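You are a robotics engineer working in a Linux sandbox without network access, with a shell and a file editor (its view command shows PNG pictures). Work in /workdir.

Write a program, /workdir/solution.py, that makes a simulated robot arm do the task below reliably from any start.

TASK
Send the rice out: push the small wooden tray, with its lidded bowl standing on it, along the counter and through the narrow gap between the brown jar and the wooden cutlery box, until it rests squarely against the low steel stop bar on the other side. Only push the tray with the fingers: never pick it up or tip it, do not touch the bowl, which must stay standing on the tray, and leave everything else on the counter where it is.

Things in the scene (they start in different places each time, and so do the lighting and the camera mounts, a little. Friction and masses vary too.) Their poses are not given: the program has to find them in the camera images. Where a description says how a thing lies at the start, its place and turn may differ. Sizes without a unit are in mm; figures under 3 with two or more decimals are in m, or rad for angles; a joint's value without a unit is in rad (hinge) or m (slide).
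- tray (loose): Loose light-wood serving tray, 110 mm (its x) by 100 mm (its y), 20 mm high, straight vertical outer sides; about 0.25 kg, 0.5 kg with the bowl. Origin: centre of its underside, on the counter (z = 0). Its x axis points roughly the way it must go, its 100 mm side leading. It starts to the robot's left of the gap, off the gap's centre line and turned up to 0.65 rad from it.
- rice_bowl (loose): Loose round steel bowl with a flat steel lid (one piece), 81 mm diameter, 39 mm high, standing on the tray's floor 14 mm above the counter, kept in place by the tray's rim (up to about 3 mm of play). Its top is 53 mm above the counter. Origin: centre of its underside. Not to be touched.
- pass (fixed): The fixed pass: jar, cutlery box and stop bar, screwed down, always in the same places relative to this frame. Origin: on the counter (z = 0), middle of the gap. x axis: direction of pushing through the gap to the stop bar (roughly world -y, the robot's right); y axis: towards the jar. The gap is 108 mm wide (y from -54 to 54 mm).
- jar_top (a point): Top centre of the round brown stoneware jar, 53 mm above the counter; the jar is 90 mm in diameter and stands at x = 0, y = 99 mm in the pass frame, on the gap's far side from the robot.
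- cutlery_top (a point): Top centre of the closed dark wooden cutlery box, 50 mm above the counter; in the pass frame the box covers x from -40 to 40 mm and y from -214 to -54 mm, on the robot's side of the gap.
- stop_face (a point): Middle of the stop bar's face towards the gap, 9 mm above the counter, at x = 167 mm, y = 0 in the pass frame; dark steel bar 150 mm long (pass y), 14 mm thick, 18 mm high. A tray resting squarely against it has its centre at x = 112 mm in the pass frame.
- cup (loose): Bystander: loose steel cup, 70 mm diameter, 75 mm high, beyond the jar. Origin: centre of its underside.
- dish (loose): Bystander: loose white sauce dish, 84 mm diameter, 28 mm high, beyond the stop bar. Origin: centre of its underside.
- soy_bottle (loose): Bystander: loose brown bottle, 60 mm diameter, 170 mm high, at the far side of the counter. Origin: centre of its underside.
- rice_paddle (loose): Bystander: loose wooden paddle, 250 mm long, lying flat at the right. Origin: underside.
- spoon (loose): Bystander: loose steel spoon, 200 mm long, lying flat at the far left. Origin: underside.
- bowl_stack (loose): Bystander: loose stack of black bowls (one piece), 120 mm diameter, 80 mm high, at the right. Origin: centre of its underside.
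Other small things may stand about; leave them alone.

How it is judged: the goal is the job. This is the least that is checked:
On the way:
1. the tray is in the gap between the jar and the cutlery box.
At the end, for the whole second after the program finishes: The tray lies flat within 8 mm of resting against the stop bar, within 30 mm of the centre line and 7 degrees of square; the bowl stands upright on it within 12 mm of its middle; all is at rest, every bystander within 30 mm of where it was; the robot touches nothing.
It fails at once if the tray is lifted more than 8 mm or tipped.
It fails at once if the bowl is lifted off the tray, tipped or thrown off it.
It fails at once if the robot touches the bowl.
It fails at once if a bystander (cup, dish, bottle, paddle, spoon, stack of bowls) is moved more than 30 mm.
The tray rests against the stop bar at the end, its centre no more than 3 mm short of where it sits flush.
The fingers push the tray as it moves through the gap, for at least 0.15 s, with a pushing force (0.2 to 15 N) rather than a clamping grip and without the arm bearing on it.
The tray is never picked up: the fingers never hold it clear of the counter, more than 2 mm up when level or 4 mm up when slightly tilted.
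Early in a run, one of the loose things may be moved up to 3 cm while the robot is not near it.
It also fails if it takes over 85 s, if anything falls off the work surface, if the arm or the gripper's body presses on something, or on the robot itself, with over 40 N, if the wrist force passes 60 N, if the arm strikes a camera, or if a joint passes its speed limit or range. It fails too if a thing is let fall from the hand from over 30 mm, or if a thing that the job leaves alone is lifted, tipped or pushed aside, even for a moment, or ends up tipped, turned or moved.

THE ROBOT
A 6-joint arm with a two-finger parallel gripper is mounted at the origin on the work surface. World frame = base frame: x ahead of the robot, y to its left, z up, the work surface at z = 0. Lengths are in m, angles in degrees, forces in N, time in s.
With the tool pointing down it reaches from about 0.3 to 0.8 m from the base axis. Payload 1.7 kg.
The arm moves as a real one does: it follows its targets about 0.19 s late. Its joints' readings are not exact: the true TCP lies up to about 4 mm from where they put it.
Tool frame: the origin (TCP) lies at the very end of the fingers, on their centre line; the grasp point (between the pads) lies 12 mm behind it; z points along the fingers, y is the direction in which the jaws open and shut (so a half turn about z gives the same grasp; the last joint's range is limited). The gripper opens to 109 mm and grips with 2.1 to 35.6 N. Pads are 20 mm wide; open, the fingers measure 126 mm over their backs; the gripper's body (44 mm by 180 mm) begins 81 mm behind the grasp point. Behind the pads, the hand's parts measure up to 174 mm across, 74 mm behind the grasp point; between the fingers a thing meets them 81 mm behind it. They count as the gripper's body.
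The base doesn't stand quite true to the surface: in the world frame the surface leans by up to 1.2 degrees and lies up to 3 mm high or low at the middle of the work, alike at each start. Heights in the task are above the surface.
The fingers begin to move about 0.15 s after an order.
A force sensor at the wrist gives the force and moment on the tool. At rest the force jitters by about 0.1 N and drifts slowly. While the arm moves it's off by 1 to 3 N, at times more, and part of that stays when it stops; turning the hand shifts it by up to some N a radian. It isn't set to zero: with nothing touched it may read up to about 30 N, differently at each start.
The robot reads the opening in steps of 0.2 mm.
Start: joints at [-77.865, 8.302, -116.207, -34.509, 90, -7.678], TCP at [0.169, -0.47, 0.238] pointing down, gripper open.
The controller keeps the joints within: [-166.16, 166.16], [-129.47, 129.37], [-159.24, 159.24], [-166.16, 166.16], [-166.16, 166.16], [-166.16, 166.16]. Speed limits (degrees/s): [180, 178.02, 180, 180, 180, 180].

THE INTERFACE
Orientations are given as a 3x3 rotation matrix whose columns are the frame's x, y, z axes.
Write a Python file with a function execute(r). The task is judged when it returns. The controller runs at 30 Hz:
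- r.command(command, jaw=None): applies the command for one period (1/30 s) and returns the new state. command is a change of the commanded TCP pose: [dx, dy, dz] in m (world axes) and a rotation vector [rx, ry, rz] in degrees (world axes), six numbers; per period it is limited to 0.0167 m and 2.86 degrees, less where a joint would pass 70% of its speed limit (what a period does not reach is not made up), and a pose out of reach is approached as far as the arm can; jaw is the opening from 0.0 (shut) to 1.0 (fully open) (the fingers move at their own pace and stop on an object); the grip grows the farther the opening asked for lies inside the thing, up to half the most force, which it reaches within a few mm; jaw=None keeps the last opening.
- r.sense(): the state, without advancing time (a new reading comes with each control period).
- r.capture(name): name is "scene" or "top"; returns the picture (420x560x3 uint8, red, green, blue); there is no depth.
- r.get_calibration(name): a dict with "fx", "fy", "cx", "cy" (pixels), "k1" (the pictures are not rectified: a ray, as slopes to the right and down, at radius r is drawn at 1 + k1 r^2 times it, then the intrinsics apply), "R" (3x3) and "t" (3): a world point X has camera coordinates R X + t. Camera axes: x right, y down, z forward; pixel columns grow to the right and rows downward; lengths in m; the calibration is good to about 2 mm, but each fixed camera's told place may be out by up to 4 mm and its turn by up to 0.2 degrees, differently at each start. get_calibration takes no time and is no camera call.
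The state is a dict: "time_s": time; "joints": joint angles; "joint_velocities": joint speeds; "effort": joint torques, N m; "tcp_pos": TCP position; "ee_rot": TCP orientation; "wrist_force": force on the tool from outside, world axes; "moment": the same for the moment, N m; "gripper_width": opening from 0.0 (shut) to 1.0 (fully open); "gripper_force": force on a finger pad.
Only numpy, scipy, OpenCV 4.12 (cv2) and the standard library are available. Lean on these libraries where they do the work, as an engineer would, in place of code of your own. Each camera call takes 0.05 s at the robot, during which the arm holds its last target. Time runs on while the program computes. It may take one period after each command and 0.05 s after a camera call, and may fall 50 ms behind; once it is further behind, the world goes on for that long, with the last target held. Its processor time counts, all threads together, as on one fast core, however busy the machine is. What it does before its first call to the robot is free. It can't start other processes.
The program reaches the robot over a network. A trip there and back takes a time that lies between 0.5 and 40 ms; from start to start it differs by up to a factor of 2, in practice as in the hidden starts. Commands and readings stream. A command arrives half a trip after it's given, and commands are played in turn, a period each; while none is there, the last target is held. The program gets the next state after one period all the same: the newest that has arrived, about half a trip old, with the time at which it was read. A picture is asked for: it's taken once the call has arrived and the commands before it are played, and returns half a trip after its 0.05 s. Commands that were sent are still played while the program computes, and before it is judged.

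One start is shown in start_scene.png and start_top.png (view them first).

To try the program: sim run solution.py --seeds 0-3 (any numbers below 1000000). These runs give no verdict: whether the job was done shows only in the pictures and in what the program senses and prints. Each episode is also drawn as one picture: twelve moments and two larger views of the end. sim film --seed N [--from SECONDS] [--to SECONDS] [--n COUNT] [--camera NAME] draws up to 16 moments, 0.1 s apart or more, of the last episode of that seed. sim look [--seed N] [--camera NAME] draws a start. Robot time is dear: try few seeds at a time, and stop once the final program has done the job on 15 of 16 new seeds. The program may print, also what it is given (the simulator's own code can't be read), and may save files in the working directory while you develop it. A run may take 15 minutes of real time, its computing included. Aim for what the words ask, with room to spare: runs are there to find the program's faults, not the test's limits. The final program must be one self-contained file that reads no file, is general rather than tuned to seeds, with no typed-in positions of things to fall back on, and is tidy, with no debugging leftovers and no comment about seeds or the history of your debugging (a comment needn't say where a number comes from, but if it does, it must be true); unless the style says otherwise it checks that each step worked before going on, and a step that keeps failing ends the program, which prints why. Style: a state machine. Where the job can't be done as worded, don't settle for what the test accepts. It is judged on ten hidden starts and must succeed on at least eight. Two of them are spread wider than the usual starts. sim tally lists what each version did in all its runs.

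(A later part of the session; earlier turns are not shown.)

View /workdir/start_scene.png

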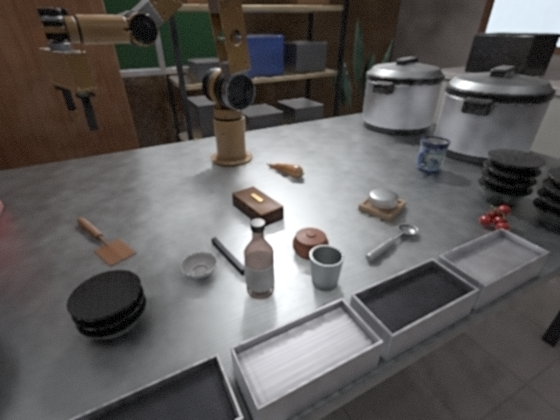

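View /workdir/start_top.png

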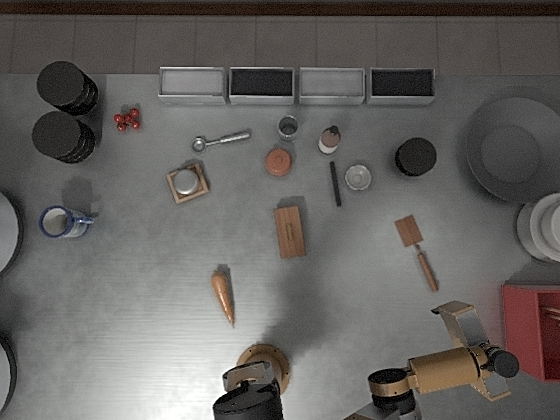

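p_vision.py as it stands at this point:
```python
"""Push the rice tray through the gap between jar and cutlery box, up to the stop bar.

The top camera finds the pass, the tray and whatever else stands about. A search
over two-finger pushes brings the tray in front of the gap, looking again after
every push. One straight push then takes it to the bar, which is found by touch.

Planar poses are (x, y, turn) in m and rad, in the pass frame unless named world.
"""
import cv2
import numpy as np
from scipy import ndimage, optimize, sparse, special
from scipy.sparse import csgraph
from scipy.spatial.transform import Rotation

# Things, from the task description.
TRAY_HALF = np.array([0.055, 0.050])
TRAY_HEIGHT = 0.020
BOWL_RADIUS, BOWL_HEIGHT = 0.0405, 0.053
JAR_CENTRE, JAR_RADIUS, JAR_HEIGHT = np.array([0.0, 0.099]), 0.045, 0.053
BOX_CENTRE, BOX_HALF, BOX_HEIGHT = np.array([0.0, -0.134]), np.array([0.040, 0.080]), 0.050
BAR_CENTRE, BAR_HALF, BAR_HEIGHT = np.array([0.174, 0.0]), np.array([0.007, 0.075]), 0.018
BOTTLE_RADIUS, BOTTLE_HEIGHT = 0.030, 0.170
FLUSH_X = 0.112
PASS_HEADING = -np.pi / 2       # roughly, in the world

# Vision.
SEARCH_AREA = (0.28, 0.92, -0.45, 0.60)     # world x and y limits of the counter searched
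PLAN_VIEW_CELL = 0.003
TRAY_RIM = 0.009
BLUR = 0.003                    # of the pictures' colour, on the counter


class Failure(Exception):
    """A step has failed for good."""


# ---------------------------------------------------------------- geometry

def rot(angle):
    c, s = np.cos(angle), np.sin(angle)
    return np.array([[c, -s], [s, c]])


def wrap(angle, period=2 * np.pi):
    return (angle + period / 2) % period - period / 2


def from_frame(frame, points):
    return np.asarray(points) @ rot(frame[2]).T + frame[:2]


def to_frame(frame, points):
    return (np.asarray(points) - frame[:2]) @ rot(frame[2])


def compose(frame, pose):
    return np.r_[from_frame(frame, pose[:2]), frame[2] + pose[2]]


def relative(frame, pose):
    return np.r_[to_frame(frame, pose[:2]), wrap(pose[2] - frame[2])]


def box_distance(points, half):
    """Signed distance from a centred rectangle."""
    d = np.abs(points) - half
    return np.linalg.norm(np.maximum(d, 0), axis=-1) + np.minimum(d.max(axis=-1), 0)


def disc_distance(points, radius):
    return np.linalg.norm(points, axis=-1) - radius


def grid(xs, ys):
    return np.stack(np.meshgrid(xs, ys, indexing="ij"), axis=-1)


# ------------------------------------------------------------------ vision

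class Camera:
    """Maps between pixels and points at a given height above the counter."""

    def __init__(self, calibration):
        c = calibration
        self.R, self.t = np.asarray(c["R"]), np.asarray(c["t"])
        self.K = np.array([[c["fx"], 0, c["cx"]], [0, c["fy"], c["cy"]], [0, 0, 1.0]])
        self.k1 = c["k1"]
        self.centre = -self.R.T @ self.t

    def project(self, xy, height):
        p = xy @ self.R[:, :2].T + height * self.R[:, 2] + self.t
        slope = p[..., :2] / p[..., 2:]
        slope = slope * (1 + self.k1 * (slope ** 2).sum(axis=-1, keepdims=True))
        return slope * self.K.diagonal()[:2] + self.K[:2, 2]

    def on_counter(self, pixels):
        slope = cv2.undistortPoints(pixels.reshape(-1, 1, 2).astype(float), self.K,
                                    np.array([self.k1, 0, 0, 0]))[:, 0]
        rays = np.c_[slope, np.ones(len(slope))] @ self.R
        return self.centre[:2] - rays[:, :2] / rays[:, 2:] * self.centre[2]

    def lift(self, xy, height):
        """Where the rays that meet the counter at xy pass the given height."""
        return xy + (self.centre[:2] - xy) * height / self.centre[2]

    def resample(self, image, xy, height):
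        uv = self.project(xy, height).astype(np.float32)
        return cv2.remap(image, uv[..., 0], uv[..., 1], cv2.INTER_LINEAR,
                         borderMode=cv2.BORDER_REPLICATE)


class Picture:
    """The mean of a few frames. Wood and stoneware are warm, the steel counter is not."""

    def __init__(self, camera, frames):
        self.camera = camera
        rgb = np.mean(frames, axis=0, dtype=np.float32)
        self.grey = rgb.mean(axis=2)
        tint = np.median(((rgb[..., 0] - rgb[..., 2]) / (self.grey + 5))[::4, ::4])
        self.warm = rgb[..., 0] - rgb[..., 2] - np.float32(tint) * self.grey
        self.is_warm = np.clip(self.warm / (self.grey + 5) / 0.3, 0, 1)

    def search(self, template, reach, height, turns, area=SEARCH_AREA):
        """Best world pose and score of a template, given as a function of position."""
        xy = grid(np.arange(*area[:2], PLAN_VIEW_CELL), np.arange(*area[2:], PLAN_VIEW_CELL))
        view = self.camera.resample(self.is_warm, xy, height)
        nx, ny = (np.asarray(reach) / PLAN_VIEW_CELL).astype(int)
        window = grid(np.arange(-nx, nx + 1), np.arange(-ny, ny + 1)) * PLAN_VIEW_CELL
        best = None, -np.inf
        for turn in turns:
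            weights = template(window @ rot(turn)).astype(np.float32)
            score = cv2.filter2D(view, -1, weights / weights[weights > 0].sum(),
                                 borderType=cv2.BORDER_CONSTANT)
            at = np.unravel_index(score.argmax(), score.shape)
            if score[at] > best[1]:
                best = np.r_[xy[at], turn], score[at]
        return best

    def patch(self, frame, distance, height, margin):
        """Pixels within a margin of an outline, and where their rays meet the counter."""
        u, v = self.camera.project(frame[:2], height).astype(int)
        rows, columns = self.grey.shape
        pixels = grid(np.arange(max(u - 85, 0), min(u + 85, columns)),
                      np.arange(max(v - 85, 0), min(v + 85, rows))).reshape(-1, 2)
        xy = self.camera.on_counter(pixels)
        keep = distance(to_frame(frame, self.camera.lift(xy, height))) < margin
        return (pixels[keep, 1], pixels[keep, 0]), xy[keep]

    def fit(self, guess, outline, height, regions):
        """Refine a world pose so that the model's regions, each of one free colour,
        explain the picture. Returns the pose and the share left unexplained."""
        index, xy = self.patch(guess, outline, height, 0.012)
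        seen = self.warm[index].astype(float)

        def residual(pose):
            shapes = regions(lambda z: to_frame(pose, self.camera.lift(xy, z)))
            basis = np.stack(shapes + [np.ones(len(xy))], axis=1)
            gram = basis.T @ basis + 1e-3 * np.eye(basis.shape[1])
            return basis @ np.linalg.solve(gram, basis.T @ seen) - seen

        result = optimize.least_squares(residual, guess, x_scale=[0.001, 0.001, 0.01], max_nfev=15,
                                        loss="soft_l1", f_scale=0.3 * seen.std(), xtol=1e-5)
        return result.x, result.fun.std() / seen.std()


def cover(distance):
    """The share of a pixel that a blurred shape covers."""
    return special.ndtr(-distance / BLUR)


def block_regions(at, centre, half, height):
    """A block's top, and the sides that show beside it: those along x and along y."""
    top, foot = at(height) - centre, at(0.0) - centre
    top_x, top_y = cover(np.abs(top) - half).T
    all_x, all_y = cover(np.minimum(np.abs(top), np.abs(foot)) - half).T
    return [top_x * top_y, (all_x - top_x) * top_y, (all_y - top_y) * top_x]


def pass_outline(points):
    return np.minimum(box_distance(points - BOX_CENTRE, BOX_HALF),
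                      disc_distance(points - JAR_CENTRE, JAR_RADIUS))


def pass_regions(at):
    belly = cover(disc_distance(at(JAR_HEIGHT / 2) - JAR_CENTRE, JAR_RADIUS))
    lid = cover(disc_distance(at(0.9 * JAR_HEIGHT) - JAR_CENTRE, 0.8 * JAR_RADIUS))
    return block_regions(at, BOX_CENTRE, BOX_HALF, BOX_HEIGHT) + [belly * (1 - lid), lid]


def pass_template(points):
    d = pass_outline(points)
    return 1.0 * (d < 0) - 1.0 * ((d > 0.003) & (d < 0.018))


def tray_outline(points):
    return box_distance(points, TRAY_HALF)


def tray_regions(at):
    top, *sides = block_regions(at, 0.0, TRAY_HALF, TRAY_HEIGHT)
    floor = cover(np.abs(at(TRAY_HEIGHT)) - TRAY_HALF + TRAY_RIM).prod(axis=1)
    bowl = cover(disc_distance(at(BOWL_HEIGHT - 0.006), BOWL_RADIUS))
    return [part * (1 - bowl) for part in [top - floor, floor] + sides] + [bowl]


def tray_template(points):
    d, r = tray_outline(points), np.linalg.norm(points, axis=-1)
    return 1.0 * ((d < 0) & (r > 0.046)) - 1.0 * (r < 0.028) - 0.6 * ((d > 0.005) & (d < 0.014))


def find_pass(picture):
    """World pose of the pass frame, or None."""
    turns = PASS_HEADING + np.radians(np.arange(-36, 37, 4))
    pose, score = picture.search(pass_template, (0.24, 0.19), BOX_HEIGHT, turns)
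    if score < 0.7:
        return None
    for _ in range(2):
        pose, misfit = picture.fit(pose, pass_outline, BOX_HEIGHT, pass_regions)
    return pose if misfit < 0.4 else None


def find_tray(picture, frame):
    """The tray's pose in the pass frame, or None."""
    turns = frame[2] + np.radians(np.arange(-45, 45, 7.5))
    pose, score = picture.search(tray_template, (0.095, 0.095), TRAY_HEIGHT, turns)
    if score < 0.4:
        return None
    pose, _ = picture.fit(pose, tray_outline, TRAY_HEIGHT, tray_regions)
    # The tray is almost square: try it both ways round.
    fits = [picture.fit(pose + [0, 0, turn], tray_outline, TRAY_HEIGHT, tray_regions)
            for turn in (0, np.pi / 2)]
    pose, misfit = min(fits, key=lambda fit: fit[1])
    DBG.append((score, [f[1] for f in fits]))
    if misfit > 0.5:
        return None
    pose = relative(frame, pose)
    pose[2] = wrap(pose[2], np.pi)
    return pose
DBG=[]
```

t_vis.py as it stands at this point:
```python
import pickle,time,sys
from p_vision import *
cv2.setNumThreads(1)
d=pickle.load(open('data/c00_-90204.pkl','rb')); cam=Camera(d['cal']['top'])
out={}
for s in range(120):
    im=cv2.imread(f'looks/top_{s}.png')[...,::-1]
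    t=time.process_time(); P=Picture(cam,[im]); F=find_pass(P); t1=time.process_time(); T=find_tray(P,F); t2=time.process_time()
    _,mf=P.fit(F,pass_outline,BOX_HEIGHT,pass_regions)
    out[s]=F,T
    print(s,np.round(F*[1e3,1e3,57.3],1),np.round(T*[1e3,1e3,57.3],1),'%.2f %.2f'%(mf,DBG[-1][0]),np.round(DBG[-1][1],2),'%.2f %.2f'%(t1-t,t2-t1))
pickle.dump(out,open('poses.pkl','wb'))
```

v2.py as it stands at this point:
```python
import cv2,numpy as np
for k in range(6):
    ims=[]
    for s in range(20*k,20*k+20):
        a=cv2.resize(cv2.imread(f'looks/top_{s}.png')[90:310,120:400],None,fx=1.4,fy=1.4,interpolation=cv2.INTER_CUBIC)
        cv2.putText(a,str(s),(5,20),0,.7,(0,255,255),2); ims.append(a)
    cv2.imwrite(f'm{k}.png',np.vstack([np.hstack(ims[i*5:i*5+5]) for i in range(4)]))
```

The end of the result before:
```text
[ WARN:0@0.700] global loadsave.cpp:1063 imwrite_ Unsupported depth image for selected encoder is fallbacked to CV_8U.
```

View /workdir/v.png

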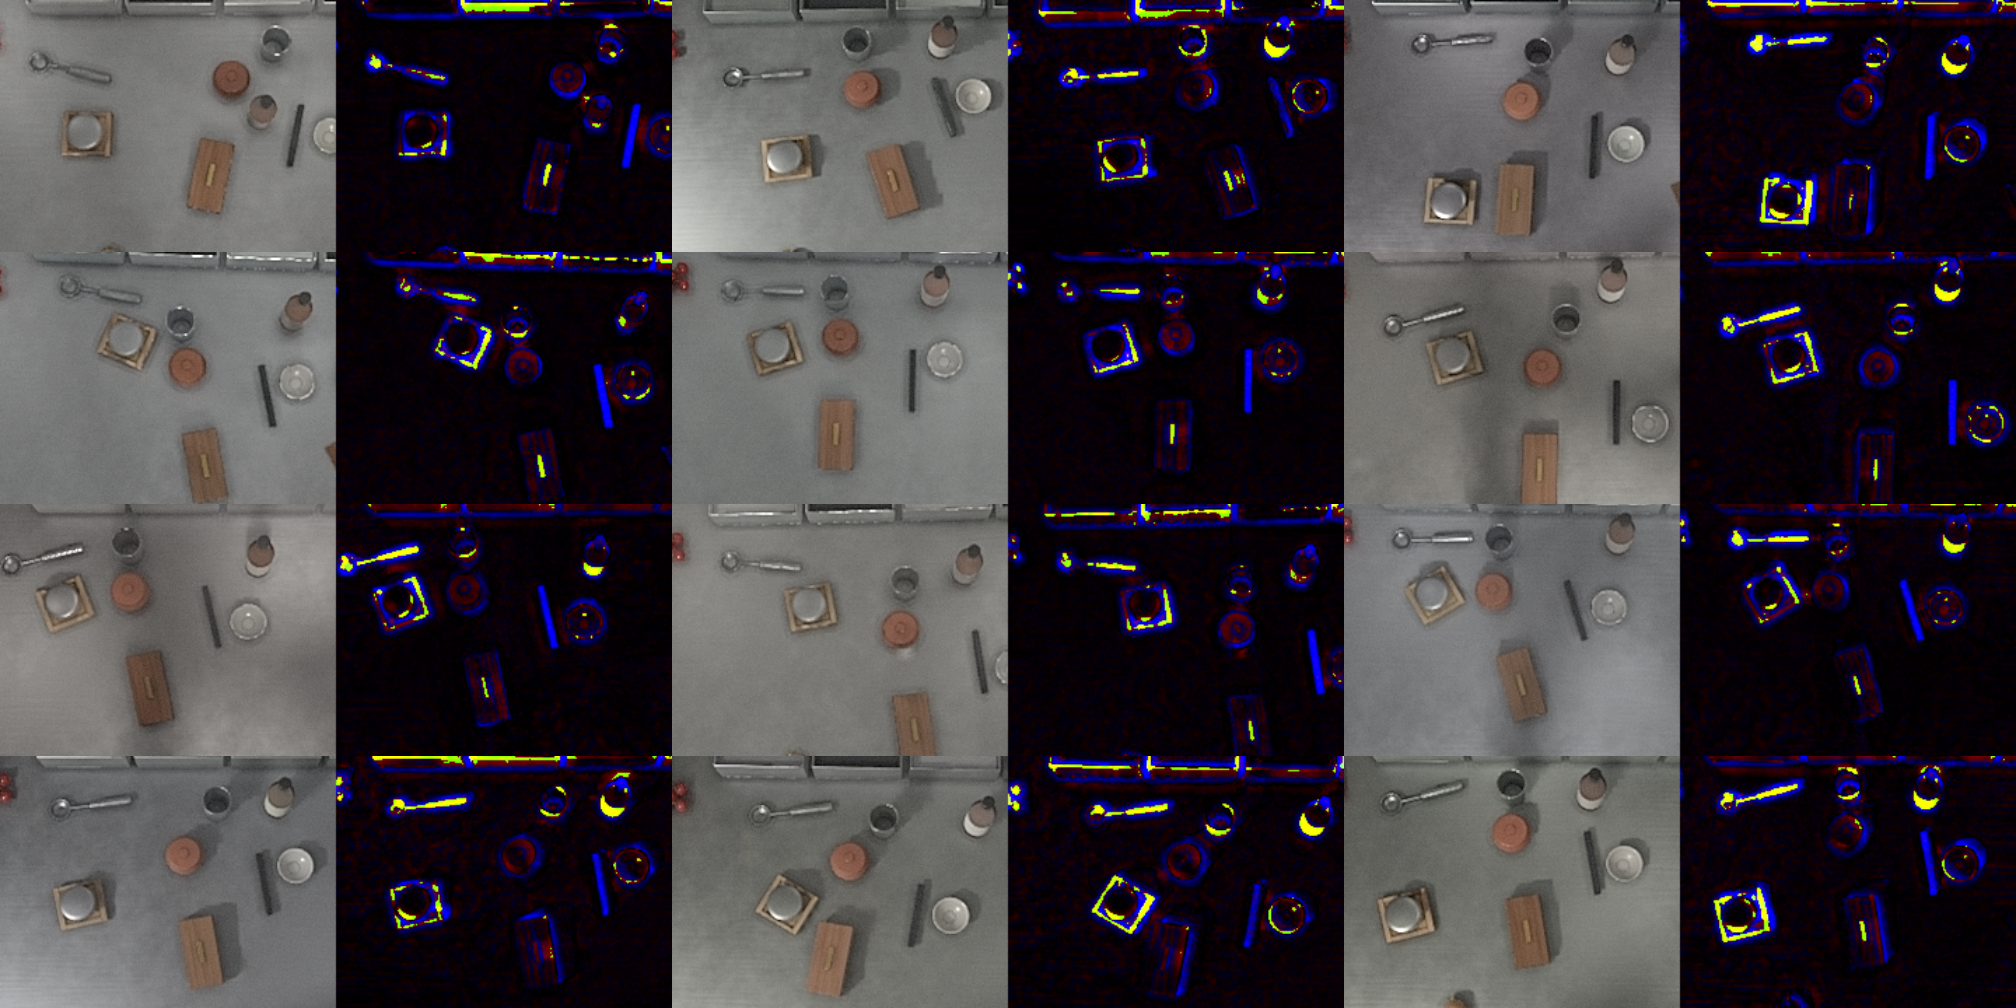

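```bash
cd /workdir; cat > p_plan.py <<'E'


class Room:
    """How far each point of the counter is from the pass and from other things."""

    def __init__(self, picture, frame, tray):
        self.xy = grid(np.arange(*MAP_AREA[:2], MAP_CELL), np.arange(*MAP_AREA[2:], MAP_CELL))
        clutter = self.find_clutter(picture, frame, tray)
        self.loose = ndimage.distance_transform_edt(~clutter) * MAP_CELL
        self.any = np.minimum(self.loose - LOOSE_MARGIN, pass_outline(self.xy))

    def find_clutter(self, picture, frame, tray):
        """Things show as colour or as fine bright and dark ridges. Shadows are broad, or
        dark only and next to what casts them."""
        camera, world = picture.camera, from_frame(frame, self.xy)
        grey = np.log(cv2.GaussianBlur(picture.grey, (0, 0), 0.7) + 10)
        kernel = cv2.getStructuringElement(cv2.MORPH_ELLIPSE, (7, 7))
        bright, dark, colour = (camera.resample(image, world, 0.0) for image in (
            cv2.morphologyEx(grey, cv2.MORPH_TOPHAT, kernel),
            cv2.morphologyEx(grey, cv2.MORPH_BLACKHAT, kernel),
            np.abs(picture.warm) / (picture.grey + 5)))

        def at(height):
            return to_frame(frame, camera.lift(world, height))

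        known = np.min([pass_outline(at(0.0)), pass_outline(at(BOX_HEIGHT)),
                        box_distance(at(BAR_HEIGHT / 2) - BAR_CENTRE, BAR_HALF),
                        tray_outline(to_frame(tray, at(0.0))),
                        tray_outline(to_frame(tray, at(TRAY_HEIGHT))),
                        disc_distance(at(BOWL_HEIGHT) - tray[:2], BOWL_RADIUS)], axis=0)
        sure = ((bright > 0.17) | (colour > 0.2)) & (known > 0.014) | (dark > 0.2) & (known > 0.04)
        likely = ((bright > 0.12) | (dark > 0.13) | (colour > 0.15)) & (known > 0.010)
        clutter = ndimage.binary_propagation(ndimage.binary_opening(sure), np.ones((3, 3)), likely)
        kernel = cv2.getStructuringElement(cv2.MORPH_ELLIPSE, (9, 9))
        clutter = cv2.morphologyEx(clutter.astype(np.uint8), cv2.MORPH_CLOSE, kernel)
        return ndimage.binary_fill_holes(clutter) & (known > 0.005)

    def clearance(self, poses, points, loose_only=False):
        """For each pose, the least distance of points that are given in that pose's frame."""
        x, y, turn = np.atleast_2d(poses).astype(np.float32).T[:, :, None]
        px, py = points.astype(np.float32).T
        c, s = np.cos(turn), np.sin(turn)
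        rows = (x + c * px - s * py - MAP_AREA[0]) / MAP_CELL
        columns = (y + s * px + c * py - MAP_AREA[2]) / MAP_CELL
        field = (self.loose if loose_only else self.any).astype(np.float32)
        return cv2.remap(field, columns, rows, cv2.INTER_LINEAR).min(axis=1)


# ---------------------------------------------------------------- planning

def rectangle_points(half, spacing):
    xs, ys = (np.linspace(-h, h, int(np.ceil(2 * h / spacing)) + 1) for h in half)
    points = grid(xs, ys).reshape(-1, 2)
    return points[box_distance(points, half) > -1e-6]


def hand_on(face, standoff=0.0):
    """The hand's pose in the tray's frame when it pushes along the tray's x axis turned
    by `face` quarter turns."""
    turn = face * np.pi / 2
    return np.r_[rot(turn) @ [-TRAY_HALF[face % 2] - FINGER_HALF[0] - standoff, 0], turn]


def finger_points(face, standoff=0.0):
    finger = rectangle_points(FINGER_HALF, 0.010)
    middle = np.array([0, OPENING / 2 + FINGER_HALF[1]])
    return from_frame(hand_on(face, standoff), np.vstack([finger + middle, finger - middle]))


TRAY_POINTS = np.vstack([rectangle_points(TRAY_HALF, 0.007), rectangle_points(TRAY_HALF / 2, 0.02)])


def strain(shift, turn, face):
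    """How much of the stable range a push uses, for a shift in the tray's frame. Up to 1,
    the fingers do not slip and the force's line passes between them, so that the tray
    moves as if it were fixed to the hand."""
    ahead, aside = np.moveaxis(shift @ rot(face * np.pi / 2), -1, 0)
    ahead = np.maximum(ahead, 1e-6)
    lever = (TRAY_HALF[face % 2] * aside + FRICTION_RADIUS ** 2 * turn) / ahead
    return np.maximum(np.abs(aside / ahead) / MAX_SIDESLIP, np.abs(lever) / MAX_LEVER)


def crowding(clearance):
    """A cost that rises steeply as the clearance falls below a comfortable one."""
    return np.maximum(1 - clearance / COMFORT, 0) ** 3


def search_pushes(room, tray):
    """The cheapest way onto the centre line, square and with the hand behind the tray,
    over a lattice of poses around the present one. Returns the poses of each push, with
    its face."""
    axes = [start + step * np.arange(min(np.ceil((low - start) / step), 0),
                                     max(np.floor((high - start) / step), 0) + 1)
            for start, step, (low, high) in zip(tray, LATTICE_STEP, LATTICE_RANGE)]
    lattice = np.stack(np.meshgrid(*axes, indexing="ij"), axis=-1)
    shape, poses = lattice.shape[:3], lattice.reshape(-1, 3)
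    count = len(poses)
    index = np.arange(count).reshape(shape)
    start = np.abs(poses - tray).sum(axis=1).argmin()

    def clearance(points):
        return np.concatenate([room.clearance(part, points) for part in np.array_split(poses, 8)])

    # Node = face * count + pose. The fifth "face" is the hand lifted away.
    tray_room = clearance(TRAY_POINTS)
    edges = []
    moves = np.array([(i, j, k) for i in range(-3, 4) for j in range(-3, 4) for k in range(-2, 3)
                      if 0 < np.hypot(i, j) < 3.3])
    for face in range(4):
        free = np.minimum(tray_room, clearance(finger_points(face)))
        landing = clearance(finger_points(face, STANDOFF_RANGE[0]))
        pushing, lifted = face * count + index.ravel(), 4 * count + index.ravel()
        ok = landing > 0
        edges.append((lifted[ok], pushing[ok], NEW_PUSH_COST * (1 + 10 * crowding(landing[ok]))))
        edges.append((pushing, lifted, np.full(count, 1e-6)))
        weight = np.where(free > -0.003, 1 + 40 * crowding(free), np.inf).reshape(shape)
        for move in moves:
            step = move * LATTICE_STEP
            midway = axes[2] + step[2] / 2
            used = strain(np.array([step[:2] @ rot(a) for a in midway]), step[2], face)
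            if used.min() > 1:
                continue
            source = tuple(slice(max(-m, 0), n - max(m, 0)) for m, n in zip(move, shape))
            target = tuple(slice(max(m, 0), n - max(-m, 0)) for m, n in zip(move, shape))
            effort = np.where(used <= 1, 0.5 * used ** 2, np.inf)[source[2]]
            cost = (np.hypot(*step[:2]) * ((weight[source] + weight[target]) / 2 + effort)
                    + 0.05 * abs(step[2]))
            ok = np.isfinite(cost)
            edges.append((face * count + index[source][ok], face * count + index[target][ok], cost[ok]))

    sources, targets, costs = map(np.concatenate, zip(*edges))
    graph = sparse.csr_matrix((costs, (sources, targets)), shape=(5 * count, 5 * count))
    total, previous = csgraph.dijkstra(graph, indices=4 * count + start, return_predecessors=True)

    on_line = np.all(np.abs(poses[:, 1:] - STAGE[1:]) <= LATTICE_STEP[1:] / 2, axis=1)
    beyond = poses[:, 0] - STAGE[0]
    total = np.where(on_line, total[:count] + np.maximum(-beyond, 20 * beyond), np.inf)
    node = total.argmin()
    if not np.isfinite(total[node]):
        return None
    route = []
    while node >= 0:
        route.insert(0, divmod(node, count))
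        node = previous[node]
    return [(face, poses[[pose for _, pose in nodes]])
            for face, nodes in itertools.groupby(route, key=lambda n: n[0]) if face < 4]


def smooth(poses):
    """Dense poses along a polyline, with its corners rounded and its ends kept."""
    along = np.r_[0, np.cumsum(np.linalg.norm(np.diff(poses[:, :2], axis=0), axis=1))]
    at = np.linspace(0, along[-1], max(int(along[-1] / PATH_STEP), 2))
    dense = np.stack([np.interp(at, along, column) for column in poses.T], axis=1)
    padded = np.pad(dense, ((20, 20), (0, 0)), mode="reflect", reflect_type="odd")
    return ndimage.gaussian_filter1d(padded, 4, axis=0)[20:-20]


def final_push(tray):
    """The path through the gap to the bar, or None if the tray isn't lined up for it."""
    if tray[0] < STAGE[0] - 0.04:
        return None
    if tray[0] > ENTRY_X + 0.012:       # its front is in the gap, which guides it from here
        inside = abs(tray[1]) < 0.012 and abs(tray[2]) < 0.12
        return smooth(np.array([tray, [FLUSH_X + OVERRUN, tray[1], 0]])) if inside else None
    square = np.array([max(ENTRY_X, tray[0] + 0.010), *STAGE[1:]])
    step = square - tray
    if strain(step[:2] @ rot(tray[2] / 2), step[2], 0) > 1:
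        return None
    return smooth(np.array([tray, square, [FLUSH_X + OVERRUN, *STAGE[1:]]]))


def next_push(room, tray):
    """Face and tray path of the next push towards the staging pose, or None."""
    pushes = search_pushes(room, tray)
    if pushes is None:
        return None
    face, poses = pushes[0]
    if sum(len(p) > 1 for _, p in pushes[1:]) == 0:
        # This push ends on the centre line: take out what the lattice leaves over.
        poses[:, 1:] += np.linspace(0, 1, len(poses))[:, None] * (STAGE[1:] - pushes[-1][1][-1, 1:])
        poses[0] = tray
        if face == 0 and poses[-1, 0] < STAGE[0] - 0.001:
            poses = np.vstack([poses, STAGE])
    return (face, smooth(poses)) if len(poses) > 1 else None


def landing_standoff(room, tray, face):
    """How far from the tray to come down: as far from it as from what lies behind."""
    options = np.linspace(*STANDOFF_RANGE, 8)
    gaps = [min(s, room.clearance(tray, finger_points(face, s))[0] + LOOSE_MARGIN) for s in options]
    return options[np.argmax(gaps)]
E
cat > consts.txt <<'E'
# Hand. The fingers point down, a little apart, and push with their edges.
MAX_OPENING, OPENING = 0.109, 0.060
FINGER_HALF = np.array([0.010, 0.005])      # along and across the push
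BODY_HALF = np.array([0.022, 0.090])

# Planning.
MAP_AREA, MAP_CELL = (-0.64, 0.22, -0.40, 0.40), 0.002
LOOSE_MARGIN, COMFORT = 0.003, 0.025
LATTICE_STEP = np.array([0.010, 0.010, np.radians(5)])
LATTICE_RANGE = ((-0.48, -0.105), (-0.26, 0.26), (-1.05, 1.05))
FRICTION_RADIUS, MAX_SIDESLIP, MAX_LEVER = 0.065, 0.34, 0.026
NEW_PUSH_COST = 0.25            # as a length pushed
STANDOFF_RANGE = (0.007, 0.014)
PATH_STEP = 0.001
STAGE = np.array([-0.140, 0.0005, 0.0])     # where the tray is checked before the gap
ENTRY_X = -0.102                # the tray's front is about to reach the box
OVERRUN = 0.015                 # how far past its seen place the bar is felt for

E
cat > build.py <<'E'
import os
v=open('p_vision.py').read().replace("    DBG.append((score, [f[1] for f in fits]))\n","").replace("DBG=[]\n","")
v=v.replace("import cv2\n","import itertools\n\nimport cv2\n",1).replace("\n\nclass Failure","\n"+open('consts.txt').read()+"\nclass Failure",1)
open('solution.py','w').write(v+open('p_plan.py').read()+(open('p_ctl.py').read() if os.path.exists('p_ctl.py') else ''))
E
python build.py
cat > t_plan.py <<'E'
import pickle,time,sys
from solution import *
cv2.setNumThreads(1)
d=pickle.load(open('data/c00_-90204.pkl','rb')); cam=Camera(d['cal']['top'])
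poses=pickle.load(open('poses.pkl','rb'))
A=[]
for s in range(120):
    im=cv2.imread(f'looks/top_{s}.png');P=Picture(cam,[im[...,::-1]]);F,T=poses[s]
    t=time.process_time();R=Room(P,F,T);t1=time.process_time();pp=search_pushes(R,T);t2=time.process_time()
    v=cam.resample(im,from_frame(F,R.xy),0.).copy()
    v[R.loose==0]=v[R.loose==0]//2+np.uint8([0,0,127])
    px=lambda p:np.round((p-[MAP_AREA[0],MAP_AREA[2]])/MAP_CELL)[:,::-1].astype('i4')
    txt=''
    for f,p in pp or []:
        cv2.polylines(v,[px(p[:,:2])],False,(0,255,0),1)
        cv2.polylines(v,[px(from_frame(p[-1],TRAY_HALF*[[1,1],[1,-1],[-1,-1],[-1,1]]))],True,(255,255,0),1)
        so=landing_standoff(R,p[0],f)
        for q in px(from_frame(p[0],finger_points(f,so))): cv2.circle(v,tuple(q),1,(0,255,255),-1)
        txt+=' | f%d n%d so%.0f land%.0f tray%.0f'%(f,len(p),so*1e3,1e3*R.clearance(p[0],finger_points(f,so),True)[0],1e3*R.clearance(p,TRAY_POINTS).min())
    lane=np.c_[np.linspace(-.14,FLUSH_X,30),np.zeros((30,2))]
    lc=R.clearance(lane,TRAY_POINTS,True).min(); bc=R.clearance(lane,from_frame(hand_on(0),rectangle_points(BODY_HALF,.01)),True).min()
    print(s,'%.2f %.2f lane%.0f body%.0f'%(t1-t,t2-t1,lc*1e3,bc*1e3),txt)
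    v=np.ascontiguousarray(v.transpose(1,0,2)[::-1])[30:350,30:];v=v.copy();cv2.putText(v,str(s),(5,20),0,.7,(0,255,255),2);A.append(v)
for k in range(6): cv2.imwrite(f'm{k}.png',np.vstack([np.hstack(A[20*k+i*5:20*k+i*5+5]) for i in range(4)]))
E
OMP_NUM_THREADS=1 python t_plan.py
```

View /workdir/m0.png

```text
0 0.22 0.48 lane0 body0  | f0 n11 so14 land107 tray39
1 0.19 0.50 lane41 body82  | f0 n3 so14 land150 tray61
2 0.18 0.48 lane100 body60  | f0 n5 so14 land112 tray50
3 0.18 0.46 lane98 body60  | f0 n4 so14 land145 tray58
4 0.18 0.44 lane51 body2  | f1 n5 so14 land110 tray30 | f0 n2 so14 land30 tray30
5 0.18 0.51 lane41 body84  | f1 n8 so14 land365 tray55 | f0 n1 so14 land172 tray56
6 0.19 0.47 lane136 body100  | f0 n7 so14 land120 tray49
7 0.18 0.37 lane82 body42  | f0 n14 so14 land141 tray52
8 0.14 0.40 lane118 body78  | f0 n2 so14 land37 tray14 | f3 n8 so12 land13 tray14 | f0 n1 so14 land242 tray52
9 0.14 0.34 lane138 body98  | f3 n4 so14 land53 tray52 | f0 n1 so14 land164 tray53
10 0.14 0.33 lane122 body71  | f0 n2 so14 land99 tray82
11 0.14 0.31 lane62 body22  | f1 n5 so14 land152 tray147 | f0 n11 so14 land133 tray46
12 0.15 0.38 lane41 body53  | f1 n5 so14 land300 tray97 | f0 n5 so14 land182 tray50
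13 0.15 0.35 lane116 body76  | f1 n8 so14 land285 tray147 | f0 n5 so14 land197 tray47
14 0.15 0.40 lane41 body96  | f1 n3 so14 land274 tray136 | f0 n4 so14 land162 tray54
15 0.15 0.37 lane133 body83  | f3 n3 so14 land81 tray36 | f0 n1 so14 land123 tray53
16 0.15 0.37 lane41 body82  | f3 n3 so14 land51 tray57 | f0 n2 so14 land137 tray40
17 0.14 0.34 lane70 body71  | f1 n11 so14 land62 tray93 | f0 n6 so14 land124 tray50
18 0.15 0.31 lane58 body12  | f1 n4 so14 land160 tray54 | f0 n4 so14 land103 tray46
19 0.14 0.34 lane68 body28  | f1 n9 so14 land277 tray87 | f0 n4 so14 land154 tray52
20 0.14 0.33 lane66 body26  | f0 n3 so14 land98 tray46
21 0.14 0.32 lane117 body67  | f0 n2 so14 land107 tray47
22 0.14 0.39 lane120 body80  | f3 n5 so14 land119 tray132 | f0 n3 so14 land182 tray144
23 0.15 0.32 lane93 body42  | f3 n2 so14 land21 tray50 | f0 n1 so14 land83 tray73
24 0.14 0.33 lane126 body87  | f0 n11 so14 land228 tray52
25 0.15 0.34 lane43 body90  | f0 n6 so14 land125 tray58
26 0.16 0.44 lane132 body96  | f1 n3 so14 land235 tray112 | f0 n2 so14 land187 tray81
27 0.14 0.37 lane138 body102  | f3 n4 so14 land38 tray50 | f0 n1 so14 land153 tray52
28 0.14 0.34 lane35 body44  | f1 n5 so14 land290 tray75 | f0 n2 so14 land97 tray57
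29 0.15 0.37 lane124 body88  | f0 n10 so14 land170 tray43
30 0.14 0.35 lane122 body84  | f0 n9 so14 land122 tray53
31 0.14 0.33 lane41 body97  | f1 n3 so14 land120 tray135 | f0 n1 so14 land156 tray135
32 0.14 0.45 lane136 body96  | f3 n5 so14 land17 tray47 | f0 n2 so14 land168 tray55
33 0.17 0.48 lane138 body98  | f1 n3 so14 land239 tray164 | f0 n9 so14 land133 tray44
34 0.17 0.48 lane52 body60  | f1 n4 so14 land85 tray107 | f0 n1 so14 land170 tray123
35 0.18 0.57 lane134 body101  | f1 n3 so14 land371 tray196 | f0 n6 so14 land251 tray53
36 0.15 0.41 lane132 body92  | f3 n3 so14 land95 tray117 | f0 n2 so14 land183 tray124
37 0.18 0.44 lane78 body80  | f2 n3 so14 land154 tray78 | f0 n7 so14 land74 tray54
38 0.18 0.36 lane41 body16  | f0 n2 so14 land136 tray83
39 0.14 0.35 lane108 body64  | f1 n3 so14 land124 tray96 | f0 n1 so14 land110 tray96
40 0.14 0.37 lane118 body78  | f1 n6 so14 land60 tray77 | f0 n1 so14 land122 tray126
41 0.19 0.56 lane144 body104  | f3 n5 so14 land27 tray45 | f0 n1 so14 land175 tray51
42 0.19 0.47 lane76 body89  | f0 n3 so14 land184 tray164
43 0.18 0.47 lane134 body94  | f0 n6 so14 land175 tray38
44 0.17 0.48 lane72 body77  | f3 n4 so14 land26 tray55 | f0 n3 so14 land150 tray52
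45 0.19 0.56 lane122 body82  | f1 n3 so14 land237 tray124 | f0 n2 so14 land206 tray97
46 0.20 0.49 lane108 body98  | f0 n4 so14 land123 tray42
47 0.19 0.51 lane124 body84  | f1 n5 so14 land307 tray59 | f0 n2 so14 land163 tray50
48 0.20 0.57 lane120 body80  | f1 n4 so14 land381 tray169 | f0 n2 so14 land224 tray147
49 0.19 0.49 lane122 body72  | f3 n8 so12 land12 tray41 | f0 n1 so14 land114 tray58
50 0.20 0.54 lane129 body79  | f0 n9 so14 land146 tray45
51 0.19 0.49 lane118 body80  | f3 n6 so14 land19 tray40 | f0 n2 so14 land175 tray70
52 0.19 0.45 lane64 body18  | f1 n4 so14 land218 tray48 | f0 n1 so14 land61 tray48
53 0.20 0.52 lane126 body86  | f1 n3 so14 land282 tray156 | f0 n6 so14 land139 tray55
54 0.19 0.49 lane116 body69  | f0 n6 so14 land188 tray87
55 0.20 0.45 lane41 body18  | f0 n11 so14 land236 tray46
56 0.19 0.53 lane112 body98  | f0 n8 so14 land187 tray47
57 0.19 0.48 lane43 body65  | f1 n6 so14 land344 tray138 | f0 n7 so14 land157 tray60
58 0.20 0.41 lane43 body0  | f1 n4 so14 land199 tray22 | f0 n1 so14 land37 tray22
59 0.14 0.37 lane140 body100  | f0 n5 so14 land192 tray73
60 0.15 0.49 lane146 body106  | f3 n6 so14 land40 tray26 | f0 n1 so14 land244 tray52
61 0.15 0.46 lane98 body86  | f0 n9 so14 land195 tray46
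62 0.19 0.52 lane94 body54  | f2 n3 so14 land44 tray53 | f0 n3 so14 land135 tray65
63 0.20 0.55 lane75 body25  | f0 n2 so14 land28 tray59 | f2 n4 so14 land200 tray27 | f0 n3 so14 land36 tray27
64 0.19 0.53 lane45 body76  | f1 n7 so14 land272 tray90 | f0 n1 so14 land166 tray90
65 0.20 0.55 lane132 body94  | f1 n4 so14 land156 tray130 | f0 n2 so14 land139 tray130
66 0.20 0.58 lane39 body104  | f0 n7 so14 land126 tray46
67 0.20 0.54 lane118 body69  | f0 n5 so14 land137 tray74
68 0.20 0.54 lane43 body36  | f2 n3 so14 land138 tray37 | f0 n3 so14 land54 tray40
69 0.20 0.64 lane47 body96  | f0 n5 so14 land193 tray49
70 0.20 0.54 lane116 body76  | f1 n4 so14 land119 tray91 | f0 n3 so14 land184 tray46
71 0.20 0.59 lane142 body102  | f1 n3 so14 land123 tray138 | f0 n2 so14 land174 tray119
72 0.20 0.55 lane45 body84  | f2 n4 so14 land208 tray34 | f0 n2 so14 land126 tray61
73 0.20 0.59 lane144 body104  | f1 n7 so14 land347 tray45 | f0 n1 so14 land193 tray45
74 0.20 0.54 lane80 body96  | f0 n5 so14 land167 tray125
75 0.20 0.59 lane96 body62  | f0 n6 so14 land195 tray58
76 0.20 0.46 lane41 body86  | f0 n6 so14 land199 tray47
77 0.17 0.41 lane40 body0  | f1 n11 so14 land365 tray35 | f0 n2 so14 land53 tray35
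78 0.18 0.48 lane118 body71  | f1 n3 so14 land43 tray74 | f0 n1 so14 land119 tray85
79 0.17 0.46 lane130 body90  | f0 n12 so14 land78 tray49
80 0.17 0.42 lane47 body82  | f3 n6 so14 land70 tray96 | f0 n2 so14 land148 tray127
81 0.16 0.43 lane114 body96  | f0 n10 so14 land142 tray49
82 0.20 0.54 lane132 body94  | f3 n3 so14 land94 tray61 | f0 n4 so14 land181 tray52
83 0.20 0.41 lane50 body42  | f0 n9 so14 land115 tray58
84 0.15 0.40 lane45 body14  | f1 n4 so14 land208 tray25 | f0 n1 so14 land38 tray25
85 0.16 0.40 lane119 body74  | f0 n8 so14 land152 tray55
86 0.18 0.38 lane96 body56  | f0 n13 so14 land130 tray46
87 0.15 0.35 lane39 body46  | f1 n5 so14 land88 tray80 | f0 n2 so14 land103 tray77
88 0.16 0.51 lane120 body80  | f2 n3 so14 land215 tray69 | f0 n3 so14 land182 tray51
89 0.17 0.41 lane85 body35  | f1 n7 so14 land53 tray67 | f0 n6 so14 land68 tray55
90 0.18 0.47 lane76 body80  | f0 n12 so14 land220 tray47
91 0.17 0.45 lane122 body85  | f3 n4 so14 land106 tray87 | f0 n3 so14 land208 tray49
92 0.18 0.52 lane144 body104  | f1 n5 so14 land121 tray130 | f0 n4 so14 land132 tray76
93 0.17 0.36 lane98 body58  | f1 n3 so14 land121 tray85 | f0 n1 so14 land121 tray85
94 0.16 0.37 lane79 body36  | f1 n5 so14 land165 tray89 | f0 n4 so14 land124 tray54
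95 0.16 0.41 lane126 body83  | f0 n3 so14 land93 tray52
96 0.17 0.46 lane58 body89  | f0 n12 so14 land203 tray50
97 0.19 0.48 lane63 body83  | f0 n7 so14 land212 tray48
98 0.20 0.44 lane122 body72  | f0 n4 so14 land84 tray78
99 0.18 0.52 lane66 body88  | f3 n2 so14 land110 tray128 | f0 n5 so14 land199 tray52
100 0.18 0.53 lane110 body70  | f0 n7 so14 land175 tray53
101 0.21 0.62 lane48 body42  | f1 n5 so14 land94 tray108 | f0 n3 so14 land123 tray111
102 0.21 0.54 lane120 body80  | f1 n6 so14 land378 tray90 | f0 n1 so14 land141 tray90
103 0.21 0.58 lane148 body108  | f1 n3 so14 land308 tray47 | f0 n1 so14 land182 tray55
104 0.21 0.60 lane126 body86  | f0 n13 so14 land243 tray54
105 0.20 0.55 lane93 body77  | f0 n4 so14 land189 tray73
106 0.21 0.52 lane96 body80  | f3 n4 so14 land17 tray40 | f0 n4 so14 land131 tray46
107 0.21 0.56 lane30 body19  | f0 n5 so14 land159 tray51
108 0.21 0.56 lane94 body78  | f1 n5 so14 land436 tray185 | f0 n8 so14 land241 tray49
109 0.21 0.49 lane74 body25  | f1 n6 so14 land316 tray29 | f0 n1 so14 land72 tray53
110 0.20 0.59 lane106 body76  | f0 n6 so14 land122 tray52
111 0.20 0.57 lane120 body80  | f0 n7 so14 land155 tray49
112 0.21 0.52 lane44 body71  | f0 n4 so14 land157 tray75
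113 0.21 0.56 lane136 body92  | f0 n4 so14 land214 tray105
114 0.21 0.58 lane44 body28  | f0 n14 so14 land339 tray50
115 0.20 0.55 lane77 body84  | f1 n3 so14 land45 tray75 | f0 n2 so14 land134 tray101
116 0.20 0.66 lane142 body106  | f1 n4 so14 land294 tray69 | f0 n2 so14 land236 tray42
117 0.17 0.39 lane114 body91  | f0 n2 so14 land93 tray51
118 0.16 0.38 lane45 body36  | f2 n2 so14 land49 tray35 | f0 n4 so14 land40 tray41
119 0.15 0.36 lane116 body72  | f1 n5 so14 land63 tray80 | f0 n1 so14 land115 tray80
```

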